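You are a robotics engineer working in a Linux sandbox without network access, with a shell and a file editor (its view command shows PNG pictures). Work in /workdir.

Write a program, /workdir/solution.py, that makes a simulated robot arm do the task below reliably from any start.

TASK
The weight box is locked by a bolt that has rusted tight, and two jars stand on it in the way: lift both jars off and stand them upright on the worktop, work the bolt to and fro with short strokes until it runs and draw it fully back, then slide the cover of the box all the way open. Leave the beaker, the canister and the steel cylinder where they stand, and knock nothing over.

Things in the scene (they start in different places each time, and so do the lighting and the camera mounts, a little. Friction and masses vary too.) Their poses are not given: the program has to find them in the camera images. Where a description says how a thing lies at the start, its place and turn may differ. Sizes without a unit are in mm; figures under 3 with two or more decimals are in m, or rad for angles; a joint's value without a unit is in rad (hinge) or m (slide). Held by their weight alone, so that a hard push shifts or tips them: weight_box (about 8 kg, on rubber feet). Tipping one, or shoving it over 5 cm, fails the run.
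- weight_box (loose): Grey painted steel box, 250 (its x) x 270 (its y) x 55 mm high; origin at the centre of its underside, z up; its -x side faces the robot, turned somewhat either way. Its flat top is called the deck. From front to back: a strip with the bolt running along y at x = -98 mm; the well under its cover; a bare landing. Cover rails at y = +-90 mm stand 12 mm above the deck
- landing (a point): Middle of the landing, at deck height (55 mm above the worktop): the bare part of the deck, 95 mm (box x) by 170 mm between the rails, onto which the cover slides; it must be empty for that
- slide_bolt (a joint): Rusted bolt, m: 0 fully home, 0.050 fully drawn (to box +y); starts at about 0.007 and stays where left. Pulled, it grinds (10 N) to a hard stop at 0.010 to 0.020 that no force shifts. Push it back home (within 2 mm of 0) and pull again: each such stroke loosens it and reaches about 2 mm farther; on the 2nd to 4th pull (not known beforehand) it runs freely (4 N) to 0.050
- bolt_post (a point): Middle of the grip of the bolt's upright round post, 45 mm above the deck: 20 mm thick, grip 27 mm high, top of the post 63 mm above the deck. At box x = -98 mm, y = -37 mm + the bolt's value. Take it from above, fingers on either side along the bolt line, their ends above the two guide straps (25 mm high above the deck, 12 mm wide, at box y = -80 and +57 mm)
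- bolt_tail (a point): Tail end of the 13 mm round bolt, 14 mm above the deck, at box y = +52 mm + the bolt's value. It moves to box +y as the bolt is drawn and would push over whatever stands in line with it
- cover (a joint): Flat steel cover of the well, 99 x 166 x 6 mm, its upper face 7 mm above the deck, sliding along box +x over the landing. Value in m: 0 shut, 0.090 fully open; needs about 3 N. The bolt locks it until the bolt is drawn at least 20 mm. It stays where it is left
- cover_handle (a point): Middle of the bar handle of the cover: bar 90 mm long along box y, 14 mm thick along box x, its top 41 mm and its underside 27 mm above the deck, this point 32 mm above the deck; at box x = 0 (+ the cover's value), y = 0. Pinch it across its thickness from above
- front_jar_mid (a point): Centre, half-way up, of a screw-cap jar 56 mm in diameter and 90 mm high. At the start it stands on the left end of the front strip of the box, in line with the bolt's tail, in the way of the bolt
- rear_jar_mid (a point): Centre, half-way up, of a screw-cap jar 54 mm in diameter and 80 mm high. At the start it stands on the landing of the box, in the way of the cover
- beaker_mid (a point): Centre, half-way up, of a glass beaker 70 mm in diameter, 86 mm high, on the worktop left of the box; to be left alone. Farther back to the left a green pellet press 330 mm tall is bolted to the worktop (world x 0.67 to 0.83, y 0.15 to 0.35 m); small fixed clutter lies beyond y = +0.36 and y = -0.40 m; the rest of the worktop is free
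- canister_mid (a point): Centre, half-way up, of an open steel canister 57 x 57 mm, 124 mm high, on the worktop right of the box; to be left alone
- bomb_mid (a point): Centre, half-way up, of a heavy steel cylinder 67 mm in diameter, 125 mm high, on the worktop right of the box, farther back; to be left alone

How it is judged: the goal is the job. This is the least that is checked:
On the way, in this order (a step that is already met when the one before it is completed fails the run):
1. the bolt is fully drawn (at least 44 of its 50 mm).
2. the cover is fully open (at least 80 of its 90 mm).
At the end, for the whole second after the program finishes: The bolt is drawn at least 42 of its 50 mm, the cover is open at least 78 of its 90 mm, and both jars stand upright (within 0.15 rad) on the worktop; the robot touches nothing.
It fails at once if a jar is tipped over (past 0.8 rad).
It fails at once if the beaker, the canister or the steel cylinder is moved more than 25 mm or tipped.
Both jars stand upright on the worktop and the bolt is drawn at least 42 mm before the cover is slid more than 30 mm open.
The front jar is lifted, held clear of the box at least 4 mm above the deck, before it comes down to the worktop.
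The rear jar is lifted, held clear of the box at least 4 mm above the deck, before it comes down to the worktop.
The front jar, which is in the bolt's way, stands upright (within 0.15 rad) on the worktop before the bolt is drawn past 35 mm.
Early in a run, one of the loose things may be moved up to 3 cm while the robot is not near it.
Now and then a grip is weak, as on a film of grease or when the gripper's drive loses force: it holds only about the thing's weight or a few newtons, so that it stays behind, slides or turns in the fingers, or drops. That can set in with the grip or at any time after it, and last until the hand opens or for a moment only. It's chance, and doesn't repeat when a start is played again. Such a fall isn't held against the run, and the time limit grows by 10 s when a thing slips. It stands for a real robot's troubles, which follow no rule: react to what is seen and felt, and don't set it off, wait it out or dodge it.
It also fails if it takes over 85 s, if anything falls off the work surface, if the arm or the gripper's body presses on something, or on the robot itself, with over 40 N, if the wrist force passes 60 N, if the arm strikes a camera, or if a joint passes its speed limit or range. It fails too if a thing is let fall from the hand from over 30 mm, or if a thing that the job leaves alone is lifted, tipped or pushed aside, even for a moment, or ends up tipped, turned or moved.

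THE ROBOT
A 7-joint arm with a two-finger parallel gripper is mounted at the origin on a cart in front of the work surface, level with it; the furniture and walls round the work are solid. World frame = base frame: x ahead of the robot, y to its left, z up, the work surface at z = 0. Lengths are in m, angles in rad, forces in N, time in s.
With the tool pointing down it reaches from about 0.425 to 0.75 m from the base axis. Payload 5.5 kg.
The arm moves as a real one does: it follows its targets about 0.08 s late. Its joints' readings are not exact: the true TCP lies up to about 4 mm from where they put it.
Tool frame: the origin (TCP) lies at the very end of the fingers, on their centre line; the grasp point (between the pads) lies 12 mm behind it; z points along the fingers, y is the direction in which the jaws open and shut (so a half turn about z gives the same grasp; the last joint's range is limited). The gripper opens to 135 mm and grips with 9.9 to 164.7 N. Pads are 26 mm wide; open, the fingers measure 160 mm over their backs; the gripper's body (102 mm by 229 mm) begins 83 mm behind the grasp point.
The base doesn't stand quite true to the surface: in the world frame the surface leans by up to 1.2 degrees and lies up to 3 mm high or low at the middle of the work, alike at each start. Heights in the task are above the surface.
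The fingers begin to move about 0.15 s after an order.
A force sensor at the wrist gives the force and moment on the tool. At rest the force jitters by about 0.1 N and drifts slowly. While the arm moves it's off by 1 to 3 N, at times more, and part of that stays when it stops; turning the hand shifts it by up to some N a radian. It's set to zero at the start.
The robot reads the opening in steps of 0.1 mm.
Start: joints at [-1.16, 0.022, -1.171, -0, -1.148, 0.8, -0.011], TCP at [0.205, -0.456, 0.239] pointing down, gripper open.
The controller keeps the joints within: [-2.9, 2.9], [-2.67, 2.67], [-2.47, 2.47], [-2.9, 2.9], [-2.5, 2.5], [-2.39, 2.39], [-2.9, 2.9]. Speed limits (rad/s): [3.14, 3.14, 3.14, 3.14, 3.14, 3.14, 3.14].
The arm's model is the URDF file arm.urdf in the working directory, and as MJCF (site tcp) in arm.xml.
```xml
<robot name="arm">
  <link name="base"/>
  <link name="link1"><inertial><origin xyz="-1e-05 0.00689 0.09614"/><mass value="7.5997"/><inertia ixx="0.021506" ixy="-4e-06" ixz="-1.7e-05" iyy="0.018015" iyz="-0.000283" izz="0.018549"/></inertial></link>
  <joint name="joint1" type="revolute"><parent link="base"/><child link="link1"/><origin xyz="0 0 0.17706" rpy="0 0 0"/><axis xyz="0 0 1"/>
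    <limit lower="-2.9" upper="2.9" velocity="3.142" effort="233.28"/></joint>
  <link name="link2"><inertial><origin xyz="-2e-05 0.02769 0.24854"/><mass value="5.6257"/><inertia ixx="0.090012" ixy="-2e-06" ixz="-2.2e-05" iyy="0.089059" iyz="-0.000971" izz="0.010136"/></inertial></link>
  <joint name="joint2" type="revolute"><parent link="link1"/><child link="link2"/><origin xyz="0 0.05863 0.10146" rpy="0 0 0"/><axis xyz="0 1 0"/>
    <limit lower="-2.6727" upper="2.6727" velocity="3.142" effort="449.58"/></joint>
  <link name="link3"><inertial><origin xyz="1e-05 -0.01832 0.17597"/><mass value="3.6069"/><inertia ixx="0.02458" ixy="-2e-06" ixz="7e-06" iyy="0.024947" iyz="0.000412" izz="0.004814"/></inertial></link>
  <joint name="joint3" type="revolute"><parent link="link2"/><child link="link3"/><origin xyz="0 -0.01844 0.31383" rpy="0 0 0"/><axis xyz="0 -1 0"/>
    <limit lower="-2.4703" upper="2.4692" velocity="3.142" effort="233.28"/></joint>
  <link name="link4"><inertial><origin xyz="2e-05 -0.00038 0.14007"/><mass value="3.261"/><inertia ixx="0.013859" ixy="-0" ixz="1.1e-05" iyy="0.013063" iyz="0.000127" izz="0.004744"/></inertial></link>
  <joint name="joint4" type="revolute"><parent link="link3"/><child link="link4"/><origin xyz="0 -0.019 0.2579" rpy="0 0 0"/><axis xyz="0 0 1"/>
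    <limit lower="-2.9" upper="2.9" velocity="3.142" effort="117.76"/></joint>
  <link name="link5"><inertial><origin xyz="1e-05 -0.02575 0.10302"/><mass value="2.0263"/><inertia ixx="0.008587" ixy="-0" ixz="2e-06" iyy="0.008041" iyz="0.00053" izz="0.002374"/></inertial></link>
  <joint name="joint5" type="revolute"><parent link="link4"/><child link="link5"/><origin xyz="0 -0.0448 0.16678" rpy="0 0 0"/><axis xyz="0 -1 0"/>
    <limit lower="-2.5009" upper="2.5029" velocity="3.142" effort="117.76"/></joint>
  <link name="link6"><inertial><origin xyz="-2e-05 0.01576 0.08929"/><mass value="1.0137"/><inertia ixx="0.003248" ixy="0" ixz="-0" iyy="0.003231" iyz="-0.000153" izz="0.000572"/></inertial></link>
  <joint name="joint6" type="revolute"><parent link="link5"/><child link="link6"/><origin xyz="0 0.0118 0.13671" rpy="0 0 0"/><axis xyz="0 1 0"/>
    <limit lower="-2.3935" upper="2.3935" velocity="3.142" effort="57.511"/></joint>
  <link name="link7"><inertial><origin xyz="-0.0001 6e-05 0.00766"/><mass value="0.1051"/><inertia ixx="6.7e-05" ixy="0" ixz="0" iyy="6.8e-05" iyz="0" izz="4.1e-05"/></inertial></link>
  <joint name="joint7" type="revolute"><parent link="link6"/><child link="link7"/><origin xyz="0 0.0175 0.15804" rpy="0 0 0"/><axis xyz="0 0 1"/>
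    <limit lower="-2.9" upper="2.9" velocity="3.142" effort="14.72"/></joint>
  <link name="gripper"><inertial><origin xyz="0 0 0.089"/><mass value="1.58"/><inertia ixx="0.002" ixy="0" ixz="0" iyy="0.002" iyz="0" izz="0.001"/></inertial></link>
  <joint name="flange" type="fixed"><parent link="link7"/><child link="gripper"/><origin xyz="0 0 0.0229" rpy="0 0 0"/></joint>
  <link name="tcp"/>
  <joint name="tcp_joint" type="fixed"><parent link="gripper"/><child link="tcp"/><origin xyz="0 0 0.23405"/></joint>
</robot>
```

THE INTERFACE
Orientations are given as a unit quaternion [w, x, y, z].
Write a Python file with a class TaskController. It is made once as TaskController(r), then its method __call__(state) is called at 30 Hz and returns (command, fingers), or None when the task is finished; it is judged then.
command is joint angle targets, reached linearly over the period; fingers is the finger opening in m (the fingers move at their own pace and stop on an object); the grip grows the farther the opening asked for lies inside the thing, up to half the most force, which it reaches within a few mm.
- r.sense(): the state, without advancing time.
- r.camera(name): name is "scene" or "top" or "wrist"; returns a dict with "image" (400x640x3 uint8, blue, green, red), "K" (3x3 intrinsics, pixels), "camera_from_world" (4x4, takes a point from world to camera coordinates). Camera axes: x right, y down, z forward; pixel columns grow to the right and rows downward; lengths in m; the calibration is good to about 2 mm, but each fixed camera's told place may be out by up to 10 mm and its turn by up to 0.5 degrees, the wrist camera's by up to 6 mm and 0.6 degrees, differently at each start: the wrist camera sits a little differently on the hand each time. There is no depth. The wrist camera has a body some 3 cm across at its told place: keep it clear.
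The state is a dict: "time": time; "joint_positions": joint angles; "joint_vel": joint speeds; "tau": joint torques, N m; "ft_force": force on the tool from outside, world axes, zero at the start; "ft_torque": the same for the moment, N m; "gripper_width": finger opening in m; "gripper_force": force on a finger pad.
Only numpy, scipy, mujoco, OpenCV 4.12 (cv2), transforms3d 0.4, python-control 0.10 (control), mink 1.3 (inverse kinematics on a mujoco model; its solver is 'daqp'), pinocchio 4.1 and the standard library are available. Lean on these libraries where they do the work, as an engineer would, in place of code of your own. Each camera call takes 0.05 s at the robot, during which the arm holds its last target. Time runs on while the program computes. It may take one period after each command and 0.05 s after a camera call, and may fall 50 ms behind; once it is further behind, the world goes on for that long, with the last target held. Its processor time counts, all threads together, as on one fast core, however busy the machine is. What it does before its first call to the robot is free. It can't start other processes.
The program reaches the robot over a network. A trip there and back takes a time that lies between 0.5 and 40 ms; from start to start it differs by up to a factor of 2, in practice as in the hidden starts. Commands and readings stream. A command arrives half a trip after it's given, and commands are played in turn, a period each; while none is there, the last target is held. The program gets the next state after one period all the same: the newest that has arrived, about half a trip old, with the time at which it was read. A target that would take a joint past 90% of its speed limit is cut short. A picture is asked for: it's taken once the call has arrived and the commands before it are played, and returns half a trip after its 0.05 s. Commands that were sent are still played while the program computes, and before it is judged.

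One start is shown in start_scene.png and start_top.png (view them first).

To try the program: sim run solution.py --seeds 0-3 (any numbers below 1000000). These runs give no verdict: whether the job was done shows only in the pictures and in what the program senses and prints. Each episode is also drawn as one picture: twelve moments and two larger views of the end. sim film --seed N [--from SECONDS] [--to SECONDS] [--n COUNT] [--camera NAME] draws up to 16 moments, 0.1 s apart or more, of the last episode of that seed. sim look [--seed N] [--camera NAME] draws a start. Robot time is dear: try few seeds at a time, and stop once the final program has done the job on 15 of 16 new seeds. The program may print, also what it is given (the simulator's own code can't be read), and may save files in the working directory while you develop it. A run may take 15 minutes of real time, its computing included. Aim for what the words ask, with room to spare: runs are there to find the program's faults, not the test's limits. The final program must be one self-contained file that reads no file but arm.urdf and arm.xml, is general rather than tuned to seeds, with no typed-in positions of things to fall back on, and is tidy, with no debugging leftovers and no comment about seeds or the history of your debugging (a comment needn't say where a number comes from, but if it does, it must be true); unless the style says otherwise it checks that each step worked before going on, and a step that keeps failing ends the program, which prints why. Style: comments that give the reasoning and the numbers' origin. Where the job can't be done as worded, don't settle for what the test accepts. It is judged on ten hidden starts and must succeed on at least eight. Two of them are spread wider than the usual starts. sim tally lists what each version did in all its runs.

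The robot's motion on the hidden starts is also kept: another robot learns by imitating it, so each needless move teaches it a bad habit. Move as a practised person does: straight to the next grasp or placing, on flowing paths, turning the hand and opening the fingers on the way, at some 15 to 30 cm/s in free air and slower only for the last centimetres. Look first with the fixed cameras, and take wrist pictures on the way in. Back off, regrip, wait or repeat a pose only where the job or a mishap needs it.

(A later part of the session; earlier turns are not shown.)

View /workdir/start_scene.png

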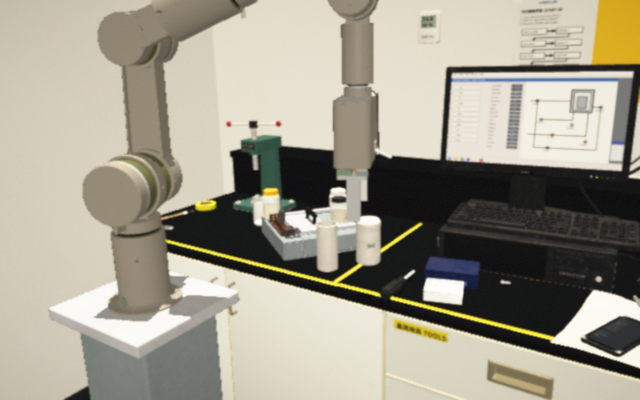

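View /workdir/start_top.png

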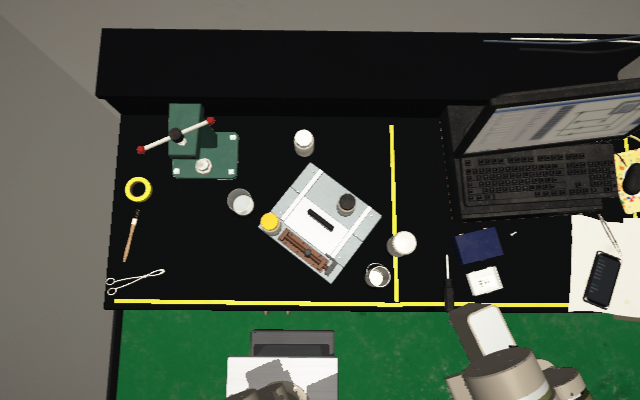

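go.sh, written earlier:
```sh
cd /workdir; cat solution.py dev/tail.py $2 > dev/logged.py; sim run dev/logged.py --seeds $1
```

```bash
cd /workdir && cat -n solution.py | sed -n 1,430p
```

```bash
cd /workdir && cat -n solution.py | sed -n 431,900p
```

```bash
cd /workdir && cat dev/go.sh dev/tail.py dev/x1.py dev/sum.py dev/plot.py; ls data | tail -20; sim tally
```

```text
     1	"""Clear two jars off the weight box, work its rusted bolt free and slide its cover open.
     2	
     3	The top camera gives the layout. The wrist camera, calibrated on the fingertips, gives each grasp
     4	on the way in. The wrist force finds the worktop and the stops of bolt and cover, and the finger
     5	opening and pad force tell when a grip fails. Lengths are in m, angles in rad, forces in N. A hand pose is
     6	(x, y, z, yaw) of the fingertips, pointing down; yaw is the heading of the camera's side of the hand.
     7	"""
     8	from dataclasses import dataclass
     9	
    10	import cv2
    11	import mink
    12	import mujoco
    13	import numpy as np
    14	
    15	cv2.setNumThreads(1)  # processor time counts over all threads
    16	
    17	DT = 1 / 30
    18	UP = np.array([0.0, 0.0, 1.0])
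    19	
    20	# The box in its own frame, from the task's description.
    21	DECK = 0.055
    22	BOX_HALF = np.array([0.125, 0.135])
    23	POST_HOME = np.array([-0.098, -0.037])
    24	POST_TOP, POST_THICK = DECK + 0.063, 0.020
    25	BOLT_START, BOLT_TRAVEL = 0.007, 0.050
    26	BAR_Z, BAR_THICK = DECK + 0.034, 0.014
    27	COVER_TRAVEL = 0.090
    28	# Read off wrist pictures: x and y extent of the rusty plate under the bolt.
    29	PLATE_X, PLATE_Y = (-0.118, -0.078), (-0.091, 0.066)
    30	
    31	CAP_DEPTH = 0.012  # height of the jars' caps, matched to wrist pictures
    32	
    33	# The bench's fixed furniture and the bystanders' heights, from the task's description.
    34	PRESS_CENTRE, PRESS_HALF = np.array([0.75, 0.25]), np.array([0.08, 0.10])
    35	CLUTTER_LEFT, CLUTTER_RIGHT = 0.36, -0.40
    36	BEAKER_HEIGHT, STEEL_HEIGHT = 0.086, 0.125
    37	# Read off top pictures: the worktop's front edge and the upstand at its back.
    38	BENCH_FRONT, BENCH_BACK = 0.28, 0.88
    39	
    40	CRUISE = 0.28      # m/s in free air
    41	TURN_RATE = 1.6    # rad/s, half the joints' limit
    42	RAMP = 0.35        # s to reach a stroke's speed
    43	CREEP = 0.015      # m/s into a contact: the arm gives about 5 N/mm and stops some 0.1 s late
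    44	MOST_FORCE = 42.0  # N in any move by feel, well short of the wrist's 60
    45	LEAN = 8.0         # N down on the post: without it the box's feet slip at 20 to 30 N sideways
    46	TRIES = 4          # of any one step, before giving up
    47	
    48	
    49	class Failure(Exception):
    50	    """A step that cannot be made to work."""
    51	
    52	
    53	@dataclass
    54	class Jar:
    55	    name: str
    56	    radius: float
    57	    height: float
    58	    cap_radius: float       # measured in wrist pictures
    59	    grip: float             # fingertips above the jar's base: the pads hold it above its middle
    60	    yellow_cap: bool        # otherwise black
    61	    base: np.ndarray = None  # centre of its underside, as last seen
    62	
    63	
    64	# ---------------------------------------------------------------------------- geometry
    65	
    66	def rigid(v):
    67	    """Transform from a shift and a rotation vector."""
    68	    T = np.eye(4)
    69	    T[:3, :3] = cv2.Rodrigues(np.array(v[3:6], float))[0]
    70	    T[:3, 3] = v[:3]
    71	    return T
    72	
    73	
    74	def apply(T, points):
    75	    return np.asarray(points) @ T[:3, :3].T + T[:3, 3]
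    76	
    77	
    78	def heading(T):
    79	    return np.arctan2(T[1, 0], T[0, 0])
    80	
    81	
    82	def block(xs, ys, zs):
    83	    return np.array([(x, y, z) for x in xs for y in ys for z in zs])
    84	
    85	
    86	def circle(n):
    87	    a = np.linspace(0, 2 * np.pi, n, endpoint=False)
    88	    return np.c_[np.cos(a), np.sin(a), np.zeros(n)]
    89	
    90	
    91	def cylinder(base, radius, low, high):
    92	    return np.vstack([base + radius * circle(24) + z * UP for z in (low, high)])
    93	
    94	
    95	def rectangle_distance(offset, half):
    96	    return np.linalg.norm(np.maximum(np.abs(offset) - half, 0), axis=-1)
    97	
    98	
    99	def box_distance(box, xy):
   100	    return rectangle_distance((xy - box[:2, 3]) @ box[:2, :2], BOX_HALF)
   101	
   102	
   103	def level(box, xy, height):
   104	    """The point over xy at a height above the worktop, whose tilt is that of the box on it."""
   105	    return np.r_[xy, box[2, 3] + height - box[:2, 2] @ (xy - box[:2, 3])]
   106	
   107	
   108	# ---------------------------------------------------------------------------- vision
   109	
   110	def fill_hull(image, points, value):
   111	    hull = cv2.convexHull(np.round(points * 8).astype(np.int32))
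   112	    cv2.fillConvexPoly(image, hull, value, shift=3)
   113	
   114	
   115	class View:
   116	    """A calibrated picture, split into channels that tell materials apart even in hard shadow."""
   117	
   118	    def __init__(self, image, K, camera_from_world):
   119	        self.K, self.C = K, camera_from_world
   120	        self.eye = np.linalg.inv(self.C)[:3, 3]
   121	        # The exposure rises over the bare black worktop: bring that back to its usual level.
   122	        gain = 35 / max(np.percentile(image[::8, ::8].mean(2), 15), 35)
   123	        b, g, r = cv2.split(image.astype(np.float32) * np.float32(gain))
   124	        self.light = (b + g + r) / 3
   125	        self.white = np.minimum(np.minimum(b, g), r)
   126	        self.rust = (r - g) / (r + g + 30)
   127	        self.yellow = (np.minimum(r, g) - b) / (g + b + 30)
   128	
   129	    def pixels(self, points):
   130	        q = apply(self.C, points) @ self.K.T
   131	        return q[..., :2] / q[..., 2:]
   132	
   133	    def hide(self, solids):
   134	        """Mark as unknown (NaN) what convex solids cover."""
   135	        mask = np.zeros(self.light.shape, np.uint8)
   136	        for corners in solids:
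   137	            fill_hull(mask, self.pixels(corners), 1)
   138	        for channel in (self.light, self.white, self.rust, self.yellow):
   139	            channel[mask > 0] = np.nan
   140	
   141	
   142	class Plan:
   143	    """A view redrawn on a level square grid: columns along world x, rows along world y."""
   144	
   145	    def __init__(self, view, centre, half, cell):
   146	        self.view, self.centre, self.cell, self.n = view, np.array(centre), cell, int(half / cell)
   147	        x, y, z = self.centre - np.array([1, 1, 0]) * self.n * cell
   148	        self.H = view.K @ view.C[:3] @ np.array([[cell, 0, x], [0, cell, y], [0, 0, z], [0, 0, 1]])
   149	
   150	    def warp(self, channel):
   151	        return cv2.warpPerspective(channel, self.H, (2 * self.n + 1,) * 2, borderValue=np.nan,
   152	                                   flags=cv2.INTER_LINEAR | cv2.WARP_INVERSE_MAP)
   153	
   154	    def cells(self, points):
   155	        """Where points of any height show on the grid, in cells from its centre."""
   156	        eye = self.view.eye
   157	        seen = eye + (points - eye) * (self.centre[2] - eye[2]) / (points[:, 2:] - eye[2])
   158	        return (seen - self.centre)[:, :2] / self.cell
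   159	
   160	    def draw(self, solids, n):
   161	        """Template, n cells to either side, of (corners, value) solids as the camera sees them."""
   162	        image = np.zeros((2 * n + 1,) * 2, np.float32)
   163	        for corners, value in solids:
   164	            fill_hull(image, self.cells(corners) + n, value)
   165	        return image
   166	
   167	    def match(self, feature, template):
   168	        """Best score of a template and the shift that gives it. Unknown cells count as nothing."""
   169	        score = cv2.matchTemplate(np.nan_to_num(feature), template, cv2.TM_CCORR)
   170	        _, best, _, at = cv2.minMaxLoc(score)
   171	        return best, (np.array(at) - score.shape[0] // 2) * self.cell
   172	
   173	
   174	def edge(a, b, outward, step):
   175	    """Samples along a straight edge, as rows of (point, tangent, outward direction)."""
   176	    a, b = np.array(a, float), np.array(b, float)
   177	    length = np.linalg.norm(b - a)
   178	    n = round(length / step)
   179	    points = a + (b - a) * ((np.arange(n) + 0.5) / n)[:, None]
   180	    return np.hstack([points, np.tile(np.r_[(b - a) / length, outward], (n, 1))])
   181	
   182	
   183	def find_steps(outlines, uv, normal, reach):
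   184	    """For each sample, the offset in pixels along its normal of the best step of the right kind."""
   185	    k = np.arange(-reach - 3, reach + 4)
   186	    lines = (uv[:, None] + normal[:, None] * k[:, None]).astype(np.float32)
   187	    ends = np.cumsum([len(samples) for _, _, samples in outlines])[:-1]
   188	    slope, right = [], []
   189	    for (channel, test, _), line in zip(outlines, np.split(lines, ends)):
   190	        profile = cv2.remap(channel, line, None, cv2.INTER_LINEAR, borderValue=np.nan)
   191	        slope.append(np.nan_to_num(np.abs(profile[:, :-2] - profile[:, 2:])))
   192	        right.append(test(profile[:, :-6], profile[:, 6:]))
   193	    slope, k, rows = np.vstack(slope), k[3:-3], np.arange(len(uv))
   194	    mid = slope[:, 2:-2]
   195	    is_step = np.vstack(right) & (mid >= slope[:, 1:-3]) & (mid >= slope[:, 3:-1])
   196	    score = is_step * np.sqrt(mid) * np.exp(-0.5 * (k / reach) ** 2)
   197	    at = score.argmax(1)
   198	    peak = slope[rows[:, None], at[:, None] + np.arange(5)]
   199	    peak = np.maximum(peak - 0.4 * peak[:, 2:3], 0) + 1e-9
   200	    return k[at] + peak @ np.arange(-2, 3) / peak.sum(1), score[rows, at] > 0
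   201	
   202	
   203	def fit_edges(view, pose, outlines, sigma, reaches):
   204	    """Move a rigid model onto the picture's edges; returns its pose and how many samples agree.
   205	
   206	    An outline is (channel, test of the values inside and outside the edge, samples). sigma is the
   207	    doubt about the given pose, in its own axes; reaches are the search widths in pixels, per pass.
   208	    """
   209	    points, tangent, outward = np.hsplit(np.vstack([samples for _, _, samples in outlines]), 3)
   210	    prior, x = np.diag(1 / np.square(sigma)), np.zeros(6)
   211	
   212	    def project(x, nudge=0.0):
   213	        return view.pixels(apply(pose @ rigid(x), points + 1e-3 * nudge))
   214	
   215	    for reach in reaches:
   216	        uv = project(x)
   217	        normal = (project(x, tangent) - uv)[:, ::-1] * [1, -1]
   218	        normal /= np.linalg.norm(normal, axis=1, keepdims=True)
   219	        normal *= np.sign(((project(x, outward) - uv) * normal).sum(1, keepdims=True))
   220	        offset, found = find_steps(outlines, uv, normal, reach)
   221	        J = np.stack([((project(x + e) - uv) * normal).sum(1) / 1e-5 for e in 1e-5 * np.eye(6)], 1)
   222	        dx = np.zeros(6)
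   223	        # Ever stricter reweighting sheds the samples that caught a shadow or a neighbour. Their
   224	        # errors are not independent, so each counts as good to 2 pixels only.
   225	        for scale in np.maximum(reach * np.array([1, 0.5, 0.3, 0.3]), 1.0):
   226	            weight = found / (1 + ((offset - J @ dx) / scale) ** 2) ** 2 / 2.0 ** 2
   227	            dx = np.linalg.solve(J.T @ (J * weight[:, None]) + prior, J.T @ (weight * offset) - prior @ x)
   228	        x = x + dx
   229	    return pose @ rigid(x), int((found & (np.abs(offset - J @ dx) < 1.5)).sum())
   230	
   231	
   232	class WristCamera:
   233	    """The wrist camera's told mount may be 6 mm out, but it sees the pads, whose place is known."""
   234	
   235	    def __init__(self, shot, tool, width):
   236	        told = shot["camera_from_world"] @ tool
   237	        view, h = View(shot["image"], shot["K"], told), width / 2
   238	        pads = [edge(*(np.array(line) * (1, side, 1)), 0.001) for side in (1, -1) for line in (
   239	            ((-0.011, h, 0), (0.011, h, 0), (0, -1, 0)),                     # end of the 26 mm pad
   240	            ((-0.013, h, -0.002), (-0.013, h, -0.026), (-1, 0, 0)),          # its far side
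   241	            ((0.013, h + 0.003, 0), (0.013, h + 0.009, 0), (1, 0, 0)))]      # the finger's near corner
   242	        outline = (view.white, lambda a, b: (a > 1.4 * b) & (a > b + 25), np.vstack(pads))
   243	        error, hits = fit_edges(view, np.eye(4), [outline], [0.004] * 3 + [0.005] * 3, (14, 6, 3))
   244	        if hits < 50:
   245	            print("fingertips not made out: using the wrist camera's told mount")
   246	            error = np.eye(4)
   247	        self.camera_from_tool = told @ error
   248	        self.correction = self.camera_from_tool @ np.linalg.inv(told)
   249	
   250	    def view(self, shot, width):
   251	        """A corrected view with the hand's own parts hidden, and the tool's pose at that moment."""
   252	        view, h = View(shot["image"], shot["K"], self.correction @ shot["camera_from_world"]), width / 2
   253	        tool = np.linalg.inv(view.C) @ self.camera_from_tool
   254	        hand = [block((-0.05, 0.021), (-0.15, 0.15), (-0.095,))]
   255	        for s in (1, -1):
   256	            hand.append(block((-0.015, 0.016), (s * (h - 0.002), s * (h + 0.015)), (0.002, -0.09)))
   257	            hand.append(block((-0.05, 0.017), (s * (h + 0.008), s * 0.15), (-0.068, -0.095)))
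   258	        view.hide([apply(tool, part) for part in hand])
   259	        return view, tool
   260	
   261	
   262	def search_box(view, guess, span, turns, cover):
   263	    """Rough pose of the box: light on the black worktop, with a dark handle and a rusty plate."""
   264	    cell, n = 0.004, 60
   265	    plan = Plan(view, apply(guess, DECK * UP), n * cell + span, cell)
   266	    feature = np.dstack([np.clip((plan.warp(view.light) - 65) / 15, -1, 1),
   267	                         np.clip((plan.warp(view.rust) - 0.12) / 0.04, 0, 1)])
   268	
   269	    def outline(margin, zs):
   270	        return block(*np.outer(BOX_HALF + margin, (-1, 1)), zs)
   271	
   272	    light = [(outline(0.02, (0, DECK)), -1), (outline(0, (0, DECK)), 1), (outline(-0.02, (DECK,)), 0),
   273	             (block((cover - 0.007, cover + 0.007), (-0.045, 0.045), (BAR_Z,)), -2)]
   274	    rust = [(block(PLATE_X, PLATE_Y, (DECK + 0.008,)), 3)]
   275	    tried = []
   276	    for turn in turns:
   277	        pose = guess @ rigid([0, 0, 0, 0, 0, turn])
   278	        layers = [plan.draw([(apply(pose, c), v) for c, v in solids], n) for solids in (light, rust)]
   279	        score, shift = plan.match(feature, np.dstack(layers))
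   280	        pose[:2, 3] += shift
   281	        tried.append((score, pose))
   282	    return max(tried, key=lambda t: t[0])[1]
   283	
   284	
   285	def bar_outline(view, box, cover):
   286	    """The two long sides of the round, dark handle bar against the light cover."""
   287	    centre = np.array([cover, 0, BAR_Z])
   288	    sight = apply(np.linalg.inv(box), view.eye) - centre
   289	    across = np.array([sight[2], 0, -sight[0]]) / np.hypot(sight[0], sight[2])
   290	    sides = [edge(c - (0, 0.028, 0), c + (0, 0.028, 0), out, 0.004)
   291	             for out in (across, -across) for c in [centre + out * BAR_THICK / 2]]
   292	    return view.light, lambda a, b: (b > 1.5 * a) & (a < 110), np.vstack(sides)
   293	
   294	
   295	def fit_box(view, pose, sigma, reaches, cover):
   296	    eye, (hx, hy) = apply(np.linalg.inv(pose), view.eye), BOX_HALF
   297	    walls, plate = [], []
   298	    for s, x in zip((-1, 1), PLATE_X):
   299	        # Where a wall faces the camera, the outline is its lower edge, just above the feet.
   300	        z = 0.003 if s * eye[0] > hx else DECK
   301	        walls.append(edge((s * hx, -hy, z), (s * hx, hy, z), (s, 0, 0), 0.005))
   302	        z = 0.003 if s * eye[1] > hy else DECK
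   303	        walls.append(edge((-hx, s * hy, z), (hx, s * hy, z), (0, s, 0), 0.005))
   304	        z = DECK if s * (eye[0] - x) > 0 else DECK + 0.003
   305	        plate.append(edge((x, PLATE_Y[0] + 0.02, z), (x, PLATE_Y[1] - 0.02, z), (s, 0, 0), 0.005))
   306	    return fit_edges(view, pose, [
   307	        (view.light, lambda a, b: (a > 1.4 * b + 5) & (b < 70), np.vstack(walls)),
   308	        (view.rust, lambda a, b: (a > 0.11) & (b < a - 0.08), np.vstack(plate)),
   309	        bar_outline(view, pose, cover)], sigma, reaches)
   310	
   311	
   312	def cap_outline(view, jar, base):
   313	    """Samples round a cap as the camera sees it, from the jar's base, and which are on its near side."""
   314	    out = circle(48)
   315	    towards = out @ (view.eye - base)
   316	    z = np.where(towards > jar.cap_radius, jar.height - CAP_DEPTH, jar.height)
   317	    return np.hstack([jar.cap_radius * out + np.outer(z, UP), np.cross(UP, out), out]), towards > 0
   318	
   319	
   320	def search_jar(view, jar, base, span):
   321	    """Rough place of a jar standing at the level of base, within span of it: by its cap's outline.
   322	
   323	    In shadow the black cap is as dark as the worktop, but on its near side it always stands out
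   324	    against the jar's light shoulder.
   325	    """
   326	    cell, n = 0.002, 25
   327	    plan = Plan(view, base + jar.height * UP, n * cell + span, cell)
   328	    image = plan.warp(view.yellow) if jar.yellow_cap else -np.log(plan.warp(view.light) + 5)
   329	    size = len(image) - 2 * n
   330	    samples, near = cap_outline(view, jar, base)
   331	    inner, outer = (np.round(plan.cells(base + samples[:, :3] + d * samples[:, 6:])).astype(int) + n
   332	                    for d in (-0.003, 0.003))
   333	    step = np.nan_to_num([image[b:b + size, a:a + size] - image[d:d + size, c:c + size]
   334	                          for (a, b), (c, d) in zip(inner, outer)])
   335	    if jar.yellow_cap:
   336	        score = np.clip(step, 0, 0.4).sum(0)
   337	    else:
   338	        score = np.clip(step[near], 0, 0.9).sum(0) + np.clip(np.abs(step[~near]), 0, 0.3).sum(0)
   339	    at = cv2.minMaxLoc(cv2.blur(score, (2, 2)))[3]
   340	    return base + np.r_[(np.array(at) - size // 2 - 0.5) * cell, 0]
   341	
   342	
   343	def fit_cap(view, jar, base, sigma, reaches):
   344	    """Fit the outline of the cap; returns the jar's base and the share of the outline that agrees."""
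   345	    samples, near = cap_outline(view, jar, base)
   346	    if jar.yellow_cap:
   347	        outlines = [(view.yellow, lambda a, b: (a > 0.25) & (b < a - 0.18), samples)]
   348	    else:
   349	        outlines = [(view.light, lambda a, b: (a < 130) & (b > 1.35 * a), samples[near]),
   350	                    (view.light, lambda a, b: (a < 130) & ((b > 1.3 * a) | (a > 1.25 * b + 3)), samples[~near])]
   351	    pose, hits = fit_edges(view, rigid(np.r_[base, 0, 0, 0]), outlines, [*sigma, 1e-5, 1e-5, 1e-5], reaches)
   352	    return pose[:3, 3], hits / len(samples)
   353	
   354	
   355	def find_jar(view, jar, base, span, reaches=(6, 3, 3)):
   356	    return fit_cap(view, jar, search_jar(view, jar, base, span), (0.01, 0.01, 1e-4), reaches)
   357	
   358	
   359	def find_bystanders(view, box, jars):
   360	    """Ground cells, as rows of (x, y), of everything else that stands on the worktop.
   361	
   362	    A cell is taken if it looks light both low down and 70 mm up, which undoes the parallax.
   363	    """
   364	    own = [apply(box, block(*np.outer(BOX_HALF + 0.008, (-1, 1)), (0, DECK + 0.012)))]
   365	    view.hide(own + [cylinder(jar.base, jar.radius + 0.008, 0, jar.height) for jar in jars])
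   366	    taken = True
   367	    for z in (0.01, 0.07):
   368	        plan = Plan(view, ((BENCH_FRONT + BENCH_BACK) / 2, 0, z), 0.40, 0.005)
   369	        white = plan.warp(view.white)  # the yellow tape is dark in this channel
   370	        taken = taken & (white > np.nanpercentile(white, 30) + 40) & (plan.warp(view.yellow) < 0.2)
   371	    taken = cv2.morphologyEx(taken.astype(np.uint8), cv2.MORPH_OPEN, np.ones((3, 3), np.uint8))
   372	    cells = (np.argwhere(taken)[:, ::-1] - plan.n) * plan.cell + plan.centre[:2]
   373	    return cells[(cells[:, 0] > BENCH_FRONT + 0.03) & (cells[:, 0] < BENCH_BACK)]
   374	
   375	
   376	# ---------------------------------------------------------------------------- where to put a jar
   377	
   378	def distance_map(cells):
   379	    """A function giving the distance from points (..., 2) to the nearest of the cells."""
   380	    cell, corner, size = 0.005, np.array([0.1, -0.6]), 240
   381	
   382	    def index(xy):
   383	        ij = np.clip(np.round((xy - corner) / cell).astype(int), 0, size - 1)
   384	        return ij[..., 0], ij[..., 1]
   385	
   386	    free = np.ones((size, size), np.uint8)
   387	    free[index(cells)] = 0
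   388	    distance = np.minimum(cv2.distanceTransform(free, cv2.DIST_L2, 5) * cell, 1.0)
   389	    return lambda xy: distance[index(xy)]
   390	
   391	
   392	def hand_points(xy, yaw, offsets):
   393	    """Points (..., len(offsets), 2) of a hand, from offsets (to the camera's side, along the jaws)."""
   394	    c, s = np.cos(yaw)[..., None], np.sin(yaw)[..., None]
   395	    u, v = np.transpose(offsets)
   396	    return xy[..., None, :] + np.stack([c * u + s * v, s * u - c * v], -1)
   397	
   398	
   399	# Discs of BODY_RADIUS that cover the gripper's 102 x 229 mm body, and one that covers the camera.
   400	BODY, CAMERA, BODY_RADIUS = [(0, -0.07), (0, 0), (0, 0.07)], [(0.06, 0)], 0.062
   401	YAWS = np.radians(np.arange(-90, 91, 15))  # turns of the hand that are tried, from its natural one
   402	
   403	
   404	def natural_yaw(xy):
   405	    """The last joint at mid-range, the camera on the robot's side of the hand."""
   406	    return np.pi + np.arctan2(xy[..., 1], xy[..., 0])
   407	
   408	
   409	def furniture_gap(xy, yaw):
   410	    """Room between the hand and what is too tall to pass over: press, back wall and computer."""
   411	    p = hand_points(xy, yaw, BODY + CAMERA)
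   412	    gap = np.minimum(rectangle_distance(p - PRESS_CENTRE, PRESS_HALF),
   413	                     np.minimum(BENCH_BACK - p[..., 0], p[..., 1] - CLUTTER_RIGHT))
   414	    return gap.min(-1) - BODY_RADIUS
   415	
   416	
   417	def shortfall(gap, wanted):
   418	    """Cost, in metres of detour, of less room than is wanted: mild at first, prohibitive near none."""
   419	    return np.square(np.maximum(1 - gap / wanted, 0))
   420	
   421	
   422	def grasp_yaw(xy):
   423	    yaws = natural_yaw(xy) + YAWS
   424	    return yaws[np.argmin(0.03 * np.abs(YAWS) + shortfall(furniture_gap(xy, yaws), 0.02))]
   425	
   426	
   427	def choose_spot(jar, yaw, other, box, bystanders, onward):
   428	    """Where to stand a jar that is held at yaw: (xy, yaw there, height of its base on the way).
   429	
   430	    Short, low carries are preferred, as a jar that slips then falls least. 45 mm is wanted round
```

```text
   431	    the bystanders, because they may have been moved by 30 mm since they were seen.
   432	    """
   433	    spots = block(np.arange(BENCH_FRONT + 0.10, BENCH_BACK, 0.015),
   434	                  np.arange(CLUTTER_RIGHT + 0.06, CLUTTER_LEFT - 0.05, 0.015), (0,))[:, :2]
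   435	    reach = np.linalg.norm(spots, axis=1)
   436	    spots = spots[(reach > 0.435) & (reach < 0.74) & (box_distance(box, spots) > jar.radius + 0.015)]
   437	    local = (bystanders - box[:2, 3]) @ box[:2, :2]
   438	    is_beaker = (local[:, 1] > BOX_HALF[1]) & (local[:, 0] < BOX_HALF[0])
   439	    to_beaker, to_steel = distance_map(bystanders[is_beaker]), distance_map(bystanders[~is_beaker])
   440	
   441	    def to_other(p):
   442	        return np.linalg.norm(p - other.base[:2], axis=-1) - other.radius
   443	
   444	    def to_loose(p):
   445	        return np.minimum(np.minimum(to_beaker(p), to_steel(p)), to_other(p) + 0.015)
   446	
   447	    # 50 mm over the deck, a jar that has sunk in the fingers still clears the 12 mm rails, and
   448	    # one that drops is free of the fingers by the time it lands.
   449	    path = jar.base[:2] + (spots[:, None] - jar.base[:2]) * np.linspace(0, 1, 25)[:, None]
   450	    on_box = (path - box[:2, 3]) @ box[:2, :2]
   451	    other_top = other.base[2] + other.height - box[2, 3]
   452	    height = np.full(len(spots), DECK + 0.050)
   453	    for gap, wanted, top in (
   454	            (to_beaker(path), 0.045, BEAKER_HEIGHT), (to_steel(path), 0.045, STEEL_HEIGHT),
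   455	            (to_other(path), 0.030, other_top),
   456	            (rectangle_distance(on_box, (BAR_THICK / 2, 0.045)), 0.010, BAR_Z + BAR_THICK / 2),
   457	            (rectangle_distance(on_box - POST_HOME, (0.02, 0.10)), 0.004, DECK + 0.025),
   458	            (rectangle_distance(on_box - POST_HOME, (0.01, 0.02)), 0.020, POST_TOP)):
   459	        height = np.where(gap.min(1) < jar.radius + wanted, np.maximum(height, top + 0.028), height)
   460	
   461	    xy, yaws = spots[:, None], natural_yaw(spots)[:, None] + YAWS
   462	    # The fingers, opened, reach down beside the jar; the body comes down to about 0.13 m.
   463	    fingers, finger_radius = hand_points(xy, yaws, [(0, -0.05), (0, 0.05)]), 0.016
   464	    body = hand_points(xy, yaws, BODY)
   465	    to_post = np.linalg.norm(body - apply(box, np.r_[POST_HOME, 0])[:2], axis=-1)
   466	    to_tall = np.minimum(np.minimum(to_steel(body), to_post), to_other(body) if other_top > 0.12 else 1.0)
   467	    rooms = [(to_loose(xy) - jar.radius, 0.045), (box_distance(box, xy) - jar.radius, 0.030),
   468	             (to_loose(fingers).min(-1) - finger_radius, 0.045),
   469	             (box_distance(box, fingers).min(-1) - finger_radius, 0.025),
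   470	             (to_tall.min(-1) - BODY_RADIUS, 0.030), (furniture_gap(xy, yaws), 0.030)]
   471	    cost = sum(3 * shortfall(gap, wanted) for gap, wanted in rooms)
   472	    for end, weight in ((np.r_[jar.base[:2], yaw], 1.0), (onward, 0.5)):
   473	        cost += weight * (np.linalg.norm(xy - end[:2], axis=-1) + 0.04 * np.abs(yaws - end[2]))
   474	        for u in (0.33, 0.67):
   475	            cost += 3 * shortfall(furniture_gap(xy + u * (end[:2] - xy), yaws + u * (end[2] - yaws)), 0.015)
   476	    cost += 4 * height[:, None]
   477	    i, j = np.unravel_index(np.argmin(cost), cost.shape)
   478	    if min(np.broadcast_to(gap, cost.shape)[i, j] for gap, _ in rooms) < 0.005:
   479	        raise Failure(f"no free place on the worktop for the {jar.name}")
   480	    return spots[i], yaws[i, j], height[i]
   481	
   482	
   483	# ---------------------------------------------------------------------------- motion
   484	
   485	class Arm:
   486	    """Kinematics. The spare joint is spent on staying near the starting posture, elbow up."""
   487	
   488	    def __init__(self):
   489	        model = mujoco.MjModel.from_xml_path("arm.xml")
   490	        self.commanded, self.measured = mink.Configuration(model), mink.Configuration(model)
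   491	        self.reach = mink.FrameTask("tcp", "site", position_cost=1.0, orientation_cost=0.5)
   492	        self.posture = mink.PostureTask(model, np.array([0, 1, 2, 20, 1, 1, 0]) * 1e-3)
   493	        self.limits = [mink.ConfigurationLimit(model, min_distance_from_limits=0.05)]
   494	
   495	    def start(self, q):
   496	        self.commanded.update(q)
   497	        self.posture.set_target(q)
   498	
   499	    def tool(self, q):
   500	        self.measured.update(q)
   501	        return self.measured.get_transform_frame_to_world("tcp", "site").as_matrix()
   502	
   503	    def joints(self, pose):
   504	        c, s = np.cos(pose[3]), np.sin(pose[3])
   505	        rotation = mink.SO3.from_matrix(np.array([[c, s, 0], [s, -c, 0], [0, 0, -1]]))
   506	        self.reach.set_target(mink.SE3.from_rotation_and_translation(rotation, pose[:3]))
   507	        for _ in range(2):
   508	            step = mink.solve_ik(self.commanded, [self.reach, self.posture], 1.0, "daqp", limits=self.limits)
   509	            self.commanded.integrate_inplace(step, 1.0)
   510	        return self.commanded.q.copy()
   511	
   512	
   513	class Path:
   514	    """The commanded hand pose as a sum of smooth strokes; strokes that overlap round the corners."""
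   515	
   516	    def __init__(self, pose):
   517	        self.stop_at(pose)
   518	
   519	    def stop_at(self, pose):
   520	        self.pose, self.strokes = np.array(pose, float), []
   521	
   522	    @property
   523	    def goal(self):
   524	        return self.pose + sum(stroke.sum(0) for stroke in self.strokes)
   525	
   526	    @property
   527	    def time_left(self):
   528	        return max(map(len, self.strokes), default=0) * DT
   529	
   530	    def add(self, delta, speed=CRUISE, ramp=RAMP):
   531	        """Begin a stroke now: a pulse of constant speed, smoothed by a bell as long as the ramp."""
   532	        duration = max(np.linalg.norm(delta[:3]) / speed, abs(delta[3]) / TURN_RATE, 0.1)
   533	        profile = np.convolve(np.ones(round(duration / DT)), np.hanning(round(ramp / DT) + 2)[1:-1])
   534	        self.strokes.append(np.outer(profile / profile.sum(), delta))
   535	
   536	    def to(self, goal, **pace):
   537	        self.add(goal - self.goal, **pace)
   538	
   539	    def rise(self, height, **pace):
   540	        self.add(np.array([0, 0, height, 0.0]), **pace)
   541	
   542	    def step(self):
   543	        self.pose = self.pose + sum(stroke[0] for stroke in self.strokes)
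   544	        self.strokes = [stroke[1:] for stroke in self.strokes if len(stroke) > 1]
   545	        return self.pose
   546	
   547	
   548	# ---------------------------------------------------------------------------- the job
   549	
   550	class TaskController:
   551	    """The job is one generator; each of its yields lets one control period pass."""
   552	
   553	    def __init__(self, r):
   554	        self.arm = Arm()
   555	        self.r = r
   556	        self.front = Jar("front jar", 0.028, 0.090, 0.0234, 0.042, yellow_cap=True)
   557	        self.rear = Jar("rear jar", 0.027, 0.080, 0.0226, 0.036, yellow_cap=False)
   558	        self.bolt, self.cover = BOLT_START, 0.0
   559	        self.pushing_home = False
   560	        self.looks = 0  # wrist pictures in which the box has been fitted
   561	        self.state = self.tool = self.path = self.fingers = None
   562	        self.camera = self.box = self.bystanders = None
   563	        self.job = self.run()
   564	
   565	    def __call__(self, state):
   566	        self.state = state
   567	        self.tool = self.arm.tool(state["joint_positions"])
   568	        try:
   569	            next(self.job)
   570	        except StopIteration:
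   571	            return None
   572	        except Failure as failure:
   573	            print(f"stopped at {state['time']:.1f} s: {failure}")
   574	            return None
   575	        return self.arm.joints(self.path.step()), self.fingers
   576	
   577	    def run(self):
   578	        self.arm.start(self.state["joint_positions"])
   579	        self.path = Path(np.r_[self.tip, heading(self.tool) % (2 * np.pi)])
   580	        self.fingers = self.width
   581	        self.survey()
   582	        # The rear jar first: the front jar then leaves the hand close to the bolt.
   583	        yield from self.clear_jar(self.rear, self.front, lambda: self.jar_pose(self.front))
   584	        yield from self.clear_jar(self.front, self.rear, self.post_pose)
   585	        # Each squeeze is what gives a grip of about 10 N. On the way to the bolt the fingertips
   586	        # may cross the steel things; on the way to the cover, only the post.
   587	        yield from self.operate("bolt", self.post_pose, POST_THICK, 0.0006, POST_TOP,
   588	                                STEEL_HEIGHT + 0.030, self.work_bolt)
   589	        yield from self.operate("cover", self.bar_pose, BAR_THICK, 0.0003, BAR_Z + BAR_THICK / 2,
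   590	                                POST_TOP + 0.025, self.slide_cover)
   591	        yield from self.follow()
   592	        print(f"done at {self.state['time']:.1f} s: bolt {self.bolt * 1e3:.0f} mm, cover {self.cover * 1e3:.0f} mm")
   593	
   594	    # ------------------------------------------------------------ sensing
   595	
   596	    @property
   597	    def tip(self):
   598	        return self.tool[:3, 3]
   599	
   600	    @property
   601	    def width(self):
   602	        return self.state["gripper_width"]
   603	
   604	    @property
   605	    def force(self):
   606	        return self.state["ft_force"]
   607	
   608	    def survey(self):
   609	        """Find everything from the start pose, where the arm hides nothing from the top camera."""
   610	        self.camera = WristCamera(self.r.camera("wrist"), self.tool, self.width)
   611	        for _ in range(TRIES):
   612	            shot = self.r.camera("top")
   613	            view = View(shot["image"], shot["K"], shot["camera_from_world"])
   614	            middle = rigid([(BENCH_FRONT + BENCH_BACK) / 2, 0, 0, 0, 0, 0])
   615	            box = search_box(view, middle, 0.22, np.radians(np.arange(-63, 64, 7)), 0.0)
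   616	            self.box, hits = fit_box(view, box, [0.02, 0.02, 1e-4, 1e-4, 1e-4, 0.1], (6, 3, 2), 0.0)
   617	            # Each jar is looked for on its part of the deck: the strip's left end, the landing.
   618	            self.front.base, front = find_jar(view, self.front, apply(self.box, (-0.095, 0.10, DECK)), 0.05, (3, 2))
   619	            self.rear.base, rear = find_jar(view, self.rear, apply(self.box, (0.08, 0, DECK)), 0.07, (3, 2))
   620	            if hits > 120 and min(front, rear) > 0.4:
   621	                self.bystanders = find_bystanders(view, self.box, (self.front, self.rear))
   622	                return
   623	        raise Failure("the box and its jars are not to be made out from the top camera")
   624	
   625	    def wrist_view(self):
   626	        return self.camera.view(self.r.camera("wrist"), self.width)
   627	
   628	    def see_box(self, view):
   629	        """Refit the box. It may have been moved, but the worktop's height and tilt only get surer."""
   630	        dz, tilt = ((0.005, 0.012), (0.003, 0.012), (0.002, 0.006), (0.001, 0.003))[min(self.looks, 3)]
   631	        rough = search_box(view, self.box, 0.06, (-0.1, 0.0, 0.1), self.cover)
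   632	        box, hits = fit_box(view, rough, [0.02, 0.02, dz, tilt, tilt, 0.1], (12, 6, 3, 3), self.cover)
   633	        if hits < 70:
   634	            return False
   635	        for jar in (self.front, self.rear):
   636	            if self.on_box(jar):
   637	                jar.base = apply(box @ np.linalg.inv(self.box), jar.base)
   638	        if self.looks == 0:
   639	            # The top camera's error, up to 20 mm, is common to the box and its neighbours.
   640	            self.bystanders = self.bystanders + (box - self.box)[:2, 3]
   641	        self.box, self.looks = box, self.looks + 1
   642	        return True
   643	
   644	    def on_box(self, jar):
   645	        return jar.base[2] > self.box[2, 3] + DECK / 2
   646	
   647	    def see_jar(self, view, jar, span, least):
   648	        """Look for a jar near its last place, standing on the deck or on the worktop.
   649	
   650	        least is the share of the cap's outline that must agree; a lying jar shows no round cap.
   651	        """
   652	        seen = []
   653	        for height in (DECK, 0.0):
   654	            base, share = find_jar(view, jar, level(self.box, jar.base[:2], height), span)
   655	            if share > least and (box_distance(self.box, base[:2]) == 0) == (height == DECK):
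   656	                seen.append((share, level(self.box, base[:2], height)))
   657	        if seen:
   658	            jar.base = max(seen, key=lambda s: s[0])[1]
   659	        return bool(seen)
   660	
   661	    def sag(self, jar):
   662	        """How far a jar has sunk in the fingers, by its cap; NaN if that is not made out."""
   663	        view, tool = self.wrist_view()
   664	        held = tool[:3, 3] - jar.grip * UP
   665	        fits = [fit_cap(view, jar, held - sunk * UP, (0.001, 0.001, 0.01), (6, 3)) for sunk in (0, 0.01, 0.02)]
   666	        base, share = max(fits, key=lambda fit: fit[1])
   667	        return held[2] - base[2] if share > 0.2 else np.nan
   668	
   669	    # ------------------------------------------------------------ moves
   670	
   671	    def wait(self, seconds):
   672	        for _ in range(round(seconds / DT)):
   673	            yield
   674	
   675	    def follow(self, time_left=0.0, until=lambda: False):
   676	        """Go on until the path has that much time left; True if the condition cut it short."""
   677	        while self.path.time_left > time_left + 1e-6:
   678	            if until():
   679	                return True
   680	            yield
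   681	        return False
   682	
   683	    def halt(self, direction):
   684	        """Stop pressing on: along the direction, hold the hand where it is, not where it was sent."""
   685	        self.path.stop_at(self.path.pose)
   686	        self.path.pose[:3] -= ((self.path.pose[:3] - self.tip) @ direction) * direction
   687	
   688	    def close_on(self, opening):
   689	        """Close the fingers and wait for them to come to rest."""
   690	        self.fingers = opening
   691	        yield from self.wait(0.2)
   692	        for _ in range(45):
   693	            before = self.width
   694	            yield
   695	            if before - self.width < 0.0002:
   696	                return
   697	
   698	    def let_go(self, opening):
   699	        """Open the fingers, and wait only until they are clear of what they held."""
   700	        clear, self.fingers = min(self.width + 0.008, opening - 0.002), opening
   701	        for _ in range(45):
   702	            yield
   703	            if self.width > clear:
   704	                return
   705	        raise Failure("the fingers do not open")
   706	
   707	    def back_off(self, top, height):
   708	        """Rise to a height, returning as soon as the fingertips have passed the top of a thing."""
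   709	        self.path.rise(max(height, top + 0.025) - self.path.goal[2])
   710	        yield from self.follow(until=lambda: self.path.pose[2] > top)
   711	
   712	    def approach(self, what, target, see, hover, opening):
   713	        """Fly to a grasp by way of a point above it, correcting both from wrist pictures.
   714	
   715	        target() is the grasp as best known; see(view) improves it and tells whether it could.
   716	        """
   717	        def over():
   718	            pose = target()
   719	            return np.r_[pose[:2], hover, pose[3]]
   720	
   721	        self.path.to(over())
   722	        self.fingers = opening
   723	        if self.looks == 0:
   724	            # An early look takes out the top camera's error while there is still way to make.
   725	            yield from self.follow(0.75)
   726	            self.see_box(self.wrist_view()[0])
   727	            self.path.to(over(), ramp=0.5)
   728	        for _ in range(TRIES):
   729	            yield from self.follow(0.2)
   730	            if not see(self.wrist_view()[0]):
   731	                yield from self.wait(0.4)  # let the picture's blur die down
   732	                continue
   733	            miss = np.linalg.norm((over() - self.path.goal)[:2])
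   734	            self.path.to(over(), ramp=0.3)
   735	            if miss < 0.012:
   736	                return
   737	        raise Failure(f"the wrist camera cannot place the {what}")
   738	
   739	    def descend(self, pose):
   740	        """Come down round a thing; False if a finger lands on something instead."""
   741	        bias, above = self.force[2], self.path.goal
   742	        self.path.to(pose, speed=0.16, ramp=0.45)
   743	        if (yield from self.follow(0.1, until=lambda: self.force[2] - bias > 12)):
   744	            self.halt(UP)
   745	            self.path.to(above)
   746	            yield from self.follow()
   747	            return False
   748	        return True
   749	
   750	    def slide(self, direction, limit, pace, until, bias, lean=0.0, accel=0.5):
   751	        """Move along a direction by feel; True if until(resistance) ends it before the limit.
   752	
   753	        pace(s) is the speed wanted once the command has gone s. Across the motion the hand yields
   754	        to the force, so that neither an error in the direction nor the friction in the arm's
   755	        joints builds up a load against a guide. It aims to press down with the force lean.
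   756	        """
   757	        gone = speed = 0.0
   758	        while gone < limit:
   759	            force = self.force - bias
   760	            along = force @ direction
   761	            if until(-along) or (along < 0 and np.linalg.norm(force) > MOST_FORCE):
   762	                self.halt(direction)
   763	                return True
   764	            speed += np.clip(pace(gone) - speed, -accel * DT, accel * DT)
   765	            gone += speed * DT
   766	            across = force - along * direction - lean * UP
   767	            give = 0.0003 * (across - np.clip(across, -3, 3))  # m/s per N beyond the sensor's error
   768	            self.path.pose[:3] += (speed * direction + give) * DT
   769	            yield
   770	        return False
   771	
   772	    # ------------------------------------------------------------ jars
   773	
   774	    def jar_pose(self, jar):
   775	        return np.r_[jar.base + jar.grip * UP, grasp_yaw(jar.base[:2])]
   776	
   777	    def clear_jar(self, jar, other, onward):
   778	        """Take a jar off the box and stand it on the worktop; onward() is the grasp that follows."""
   779	        # 25 mm above the taller jar on the deck is above everything but the furniture.
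   780	        opening, hover = 2 * jar.radius + 0.032, DECK + self.front.height + 0.025
   781	        yaw, between_fingers = self.jar_pose(jar)[3], False
   782	
   783	        def grasp():
   784	            return np.r_[jar.base + jar.grip * UP, yaw]
   785	
   786	        def see(view):
   787	            self.see_box(view)
   788	            return self.see_jar(view, jar, 0.06, 0.4)
   789	
   790	        for _ in range(TRIES + 2):
   791	            if not between_fingers:
   792	                yield from self.approach(jar.name, grasp, see, hover, opening)
   793	                if not self.on_box(jar):
   794	                    return  # it fell from the hand, and has landed upright on the worktop
   795	            between_fingers = False
   796	            if not (yield from self.descend(grasp())):
   797	                continue
   798	            # Asking for less than the cap's width gives the full grip, and shows a slip at once.
   799	            yield from self.close_on(jar.cap_radius)
   800	            if abs(self.width - 2 * jar.radius) < 0.005 and not self.grip_weak():
   801	                spot = choose_spot(jar, yaw, other, self.box, self.bystanders, onward()[[0, 1, 3]])
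   802	                yield from self.carry(jar, *spot)
   803	            yield from self.let_go(opening)
   804	            standing = self.see_jar(self.wrist_view()[0], jar, 0.02, 0.3)  # the hand hides part of it
   805	            if standing and not self.on_box(jar):
   806	                yield from self.back_off(jar.base[2] + jar.height, hover)
   807	                return
   808	            print(f"the grip on the {jar.name} failed at {self.state['time']:.1f} s")
   809	            yaw = self.path.goal[3]
   810	            between_fingers = standing and np.linalg.norm(jar.base[:2] - self.tip[:2]) < 0.008
   811	            if not between_fingers:
   812	                yield from self.back_off(jar.base[2] + jar.height, hover)
   813	        raise Failure(f"the {jar.name} cannot be carried off the box")
   814	
   815	    def grip_weak(self):
   816	        """A pad presses with less than half of the 82 N that a full grip gives."""
   817	        return self.state["gripper_force"] < 40
   818	
   819	    def dropped(self, jar):
   820	        return self.width < 2 * jar.cap_radius - 0.010
   821	
   822	    def carry(self, jar, xy, yaw, height):
   823	        """Lift, carry and set down a held jar. One that is not held well when lifted is put back."""
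   824	        grip = self.width
   825	
   826	        def past_shoulder():
   827	            return self.width < grip - 0.002
   828	
   829	        # Straight up first: fingers that move sideways round a jar left behind would tip it over.
   830	        self.path.rise(height - DECK, speed=0.2)
   831	        yield from self.follow(0.1)
   832	        sag = self.sag(jar)
   833	        if not (sag > 0.010 or past_shoulder() or self.grip_weak()):
   834	            self.path.to(np.r_[level(self.box, xy, height + jar.grip), yaw], speed=0.25)
   835	            if (yield from self.follow(0.2, until=past_shoulder)):
   836	                # It hangs by its cap at best. The spot is still the one safe place for it.
   837	                if box_distance(self.box, self.tip[:2]) < jar.radius:
   838	                    self.path.rise(0.02, ramp=0.2)
   839	                yield from self.follow(0.2, until=lambda: self.dropped(jar))
   840	            if self.dropped(jar):
   841	                jar.base = level(self.box, self.tip[:2], 0.0)
   842	                self.path.stop_at(self.path.pose)
   843	                return
   844	            sag = self.sag(jar)
   845	            jar.base = level(self.box, xy, 0.0)
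   846	        yield from self.set_down(jar, jar.height - jar.grip if past_shoulder() or np.isnan(sag) else sag)
   847	
   848	    def set_down(self, jar, sag):
   849	        """Lower a jar until it is felt to stand: quickly to 6 mm short of that, then creeping.
   850	
   851	        Meeting the worktop takes about 1 N per mm/s. So once the grip is felt to be weak, and the
   852	        jar may be sinking unseen, the creeping begins as much earlier as the jar can sink.
   853	        """
   854	        bias, down = self.force.copy(), jar.base[2] + jar.grip
   855	        for wary in (self.grip_weak(), True):
   856	            gap, slow = self.path.goal[2] - down, 0.006 + max(sag, 0.028 if wary else 0.0)
   857	
   858	            def pace(s):
   859	                return np.clip(np.sqrt(2 * 0.4 * max(gap - slow - s, 0)), 0.025 if wary else CREEP, 0.2)
   860	
   861	            def ended(resistance):
   862	                # 6 N is more than the sensor errs by in motion; higher up, leave it wider room.
   863	                touching = resistance > (6 if self.tip[2] - down < slow + 0.005 else 15)
   864	                return touching or self.dropped(jar) or (self.grip_weak() and not wary)
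   865	
   866	            cut_short = yield from self.slide(-UP, gap + 0.012, pace, ended, bias)
   867	            if wary or not cut_short or self.dropped(jar) or not self.grip_weak():
   868	                return
   869	            yield from self.wait(0.2)  # braking shows at the wrist like a contact
   870	
   871	    # ------------------------------------------------------------ bolt and cover
   872	
   873	    def post_pose(self):
   874	        """Jaws along the bolt, fingertips 9 mm above the guide straps."""
   875	        point = apply(self.box, np.r_[POST_HOME + (0, self.bolt), DECK + 0.034])
   876	        return np.r_[point, heading(self.box) + np.pi]
   877	
   878	    def bar_pose(self):
   879	        """Jaws across the bar, fingertips 12 mm above the cover, the camera away from the press."""
   880	        return np.r_[apply(self.box, (self.cover, 0, DECK + 0.019)), heading(self.box) + 1.5 * np.pi]
   881	
   882	    def operate(self, what, pose, thickness, squeeze, top, hover, work):
   883	        """Pinch a part of the box at pose() and run work(bias) on it, regripping until it is True."""
   884	        opening = thickness + 0.026
   885	        for _ in range(TRIES):
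   886	            yield from self.approach(what, pose, self.see_box, hover, opening)
   887	            if not (yield from self.descend(pose())):
   888	                continue
   889	            done = False
   890	            for _ in range(TRIES):
   891	                bias = yield from self.pinch(thickness, squeeze)
   892	                if bias is None:
   893	                    break
   894	                done = yield from work(bias)
   895	                if done:
   896	                    break
   897	                print(f"the grip on the {what} gave way at {self.state['time']:.1f} s")
   898	                yield from self.let_go(max(self.width + 0.012, opening))
   899	                self.path.to(pose())
   900	                yield from self.follow()
```

```text
cd /workdir; cat solution.py dev/tail.py $2 > dev/logged.py; sim run dev/logged.py --seeds $1

import pickle as _p, time as _t
_Base=TaskController
class _R:
    def __init__(s,r): s.r=r; s.pics=[]
    def camera(s,n):
        d=s.r.camera(n); s.pics.append(dict(d,name=n,st=s.c.state,where=s.c.where())); return d
class TaskController(_Base):
    def __init__(s,r):
        R=_R(r); R.c=s; super().__init__(R); s.log=[]; s.ev=[]
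    def where(s):
        import sys
        f=sys._getframe(2);o=[]
        while f and f.f_code.co_name!='__call__': o.append(f.f_code.co_name); f=f.f_back
        return '/'.join(o[::-1])
    def phase(s):
        g=s.job;o=[]
        while g is not None: o.append(g.__name__); g=g.gi_yieldfrom
        return '/'.join(o[1:])
    def note(s,*a): s.ev.append((s.state['time'],)+a)
    def see_box(s,v):
        o=super().see_box(v); s.note('box',o,s.box.copy()); return o
    def see_jar(s,v,j,*a):
        o=super().see_jar(v,j,*a); s.note('jar',o,j.name,j.base*1e3); return o
    def sag(s,j):
        o=super().sag(j); s.note('sag',np.round(o*1e3,1)); return o
    def carry(s,j,*a):
        s.note('spot',a[0]*1e3,round(np.degrees(a[1])),a[2]); yield from super().carry(j,*a)
    def __call__(s,st):
        t=_t.process_time()
        try: o=super().__call__(st)
        except Exception:
            import traceback; traceback.print_exc(); o=None
        s.log.append(dict(st,tip=s.tip.copy(),cmd=s.path.pose.copy(),fing=s.fingers,phase=s.phase(),cpu=_t.process_time()-t,bolt=s.bolt))
        if o is None: _p.dump((s.log,s.r.pics,s.ev,s.bystanders),open('/workdir/data/run_%d.pkl'%_t.time_ns(),'wb'))
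        return o
class TaskController(TaskController):
    def clear_jar(s,*a):
        return
        yield
    def grip_lost(s,t):
        if s.drawn()>.028: raise Failure('probe free')
        return super().grip_lost(t)
from common import *
from sd import setdowns
for f in sorted(glob.glob('data/run*'))[-int(sys.argv[1]):]:
    log,pics,ev,by=pickle.load(open(f,'rb'))
    E=[e for e in ev if e[1]=='box'];print('T %.1f'%log[-1]['time'],'box',show(E[1][3]),'moved',(E[-1][3]-E[0][3])[:2,3]*1e3,'fails',[(e[0],e[1]) for e in ev if e[2] is False],'pics',len(pics))
    print('   ',*setdowns(log,ev),sep=' | ')
    pk={}
    for l in log:
        k=[w for w in ('push_bolt','pull_bolt','slide_cover','set_down','pinch','descend','') if w in l['phase']][0];pk[k]=max(pk.get(k,0),round(float(np.linalg.norm(l['ft_force']))))
    print('    ',pk,'homepics',sum('push_bolt' in p['where'] for p in pics),[(e[2].round().tolist(),e[3],round(e[4],3)) for e in ev if e[1]=='spot'])
from common import *
fs=sorted(glob.glob('data/run*'))[-int(sys.argv[1]):];ims=[]
for f in fs:
    log,pics,ev,by=pickle.load(open(f,'rb'))
    im=np.full((400,900,3),255,np.uint8);ims.append(im)
    L=[l for l in log if 'work_bolt' in l['phase']]
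    if not L: continue
    B=[e for e in ev if e[1]=='box' and e[0]<L[0]['time']][-1][3];Bi=np.linalg.inv(B)
    P=np.array([S.apply(Bi,l['tip']) for l in L]);F=np.array([l['ft_force']@B[:3,:3] for l in L])
    for x in range(-8,56,4): cv2.line(im,(130+x*14,0),(130+x*14,400),(220,220,220));cv2.putText(im,str(x),(130+x*14,390),0,.5,0)
    for y in range(-40,41,10): cv2.line(im,(0,200-y*4),(900,200-y*4),(220,220,220));cv2.putText(im,str(y),(0,200-y*4),0,.5,0)
    for k,c in ((2,(255,190,90)),(1,(0,0,255))):
        cv2.polylines(im,[np.c_[130+(P[:,1]+.037)*1.4e4,200-F[:,k]*4].astype(np.int32)],False,c)
if len(ims)%2: ims.append(ims[0]*0)
cv2.imwrite('pics/b.png',np.vstack([np.hstack(ims[i:i+2]) for i in range(0,len(ims),2)]))
run_1799221585740641312.pkl
run_1799221589647210568.pkl
run_1799221598400413261.pkl
run_1799221727284522734.pkl
run_1799221728083019324.pkl
run_1799221729524219128.pkl
run_1799221731198636052.pkl
run_1799221785485312558.pkl
run_1799221785593341957.pkl
run_1799221790275961352.pkl
run_1799221791608550618.pkl
run_1799221799682339200.pkl
run_1799221803719397763.pkl
run_1799221956273285764.pkl
run_1799221960562489005.pkl
run_1799221978142779034.pkl
run_1799221985459655841.pkl
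sv_1799219480533821862.pkl
sv_1799219482682397724.pkl
sv_1799219484959047235.pkl
versions 1-2: 4 runs
version 3, dev/logged.py: 1 runs, on seeds 0; peak wrist force 41 N, highest fall 0 mm, largest shift of a thing to be left alone 0 mm
version 4, dev/logged.py: 1 runs, on seeds 0; peak wrist force 42 N, highest fall 0 mm, largest shift of a thing to be left alone 0 mm
version 5, dev/logged.py: 1 runs, on seeds 1; peak wrist force 33 N, highest fall 0 mm, largest shift of a thing to be left alone 0 mm
version 6, dev/logged.py: 1 runs, on seeds 0; peak wrist force 47 N, highest fall 0 mm, largest shift of a thing to be left alone 0 mm
version 7, dev/logged.py: 1 runs, on seeds 0; peak wrist force 34 N, highest fall 0 mm, largest shift of a thing to be left alone 0 mm
version 8, dev/logged.py: 2 runs, on seeds 1-2; peak wrist force 38 N, highest fall 0 mm, largest shift of a thing to be left alone 0 mm
version 9, dev/logged.py: 3 runs, on seeds 0-2; peak wrist force 43 N, highest fall 0 mm, largest shift of a thing to be left alone 0 mm
version 10, dev/logged.py: 4 runs, on seeds 3-6; peak wrist force 50 N, highest fall 0 mm, largest shift of a thing to be left alone 0 mm
version 11, dev/logged.py: 3 runs, on seeds 4-6; peak wrist force 43 N, highest fall 0 mm, largest shift of a thing to be left alone 0 mm
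version 12, dev/logged.py: 4 runs, on seeds 1,4-6; peak wrist force 48 N, highest fall 0 mm, largest shift of a thing to be left alone 0 mm
version 13, dev/logged.py: 6 runs, on seeds 0-2,4-6; peak wrist force 48 N, highest fall 0 mm, largest shift of a thing to be left alone 0 mm
version 14, dev/logged.py: 4 runs, on seeds 3,100-102; peak wrist force 45 N, highest fall 0 mm, largest shift of a thing to be left alone 0 mm
The program as it stands hasn't run.
```

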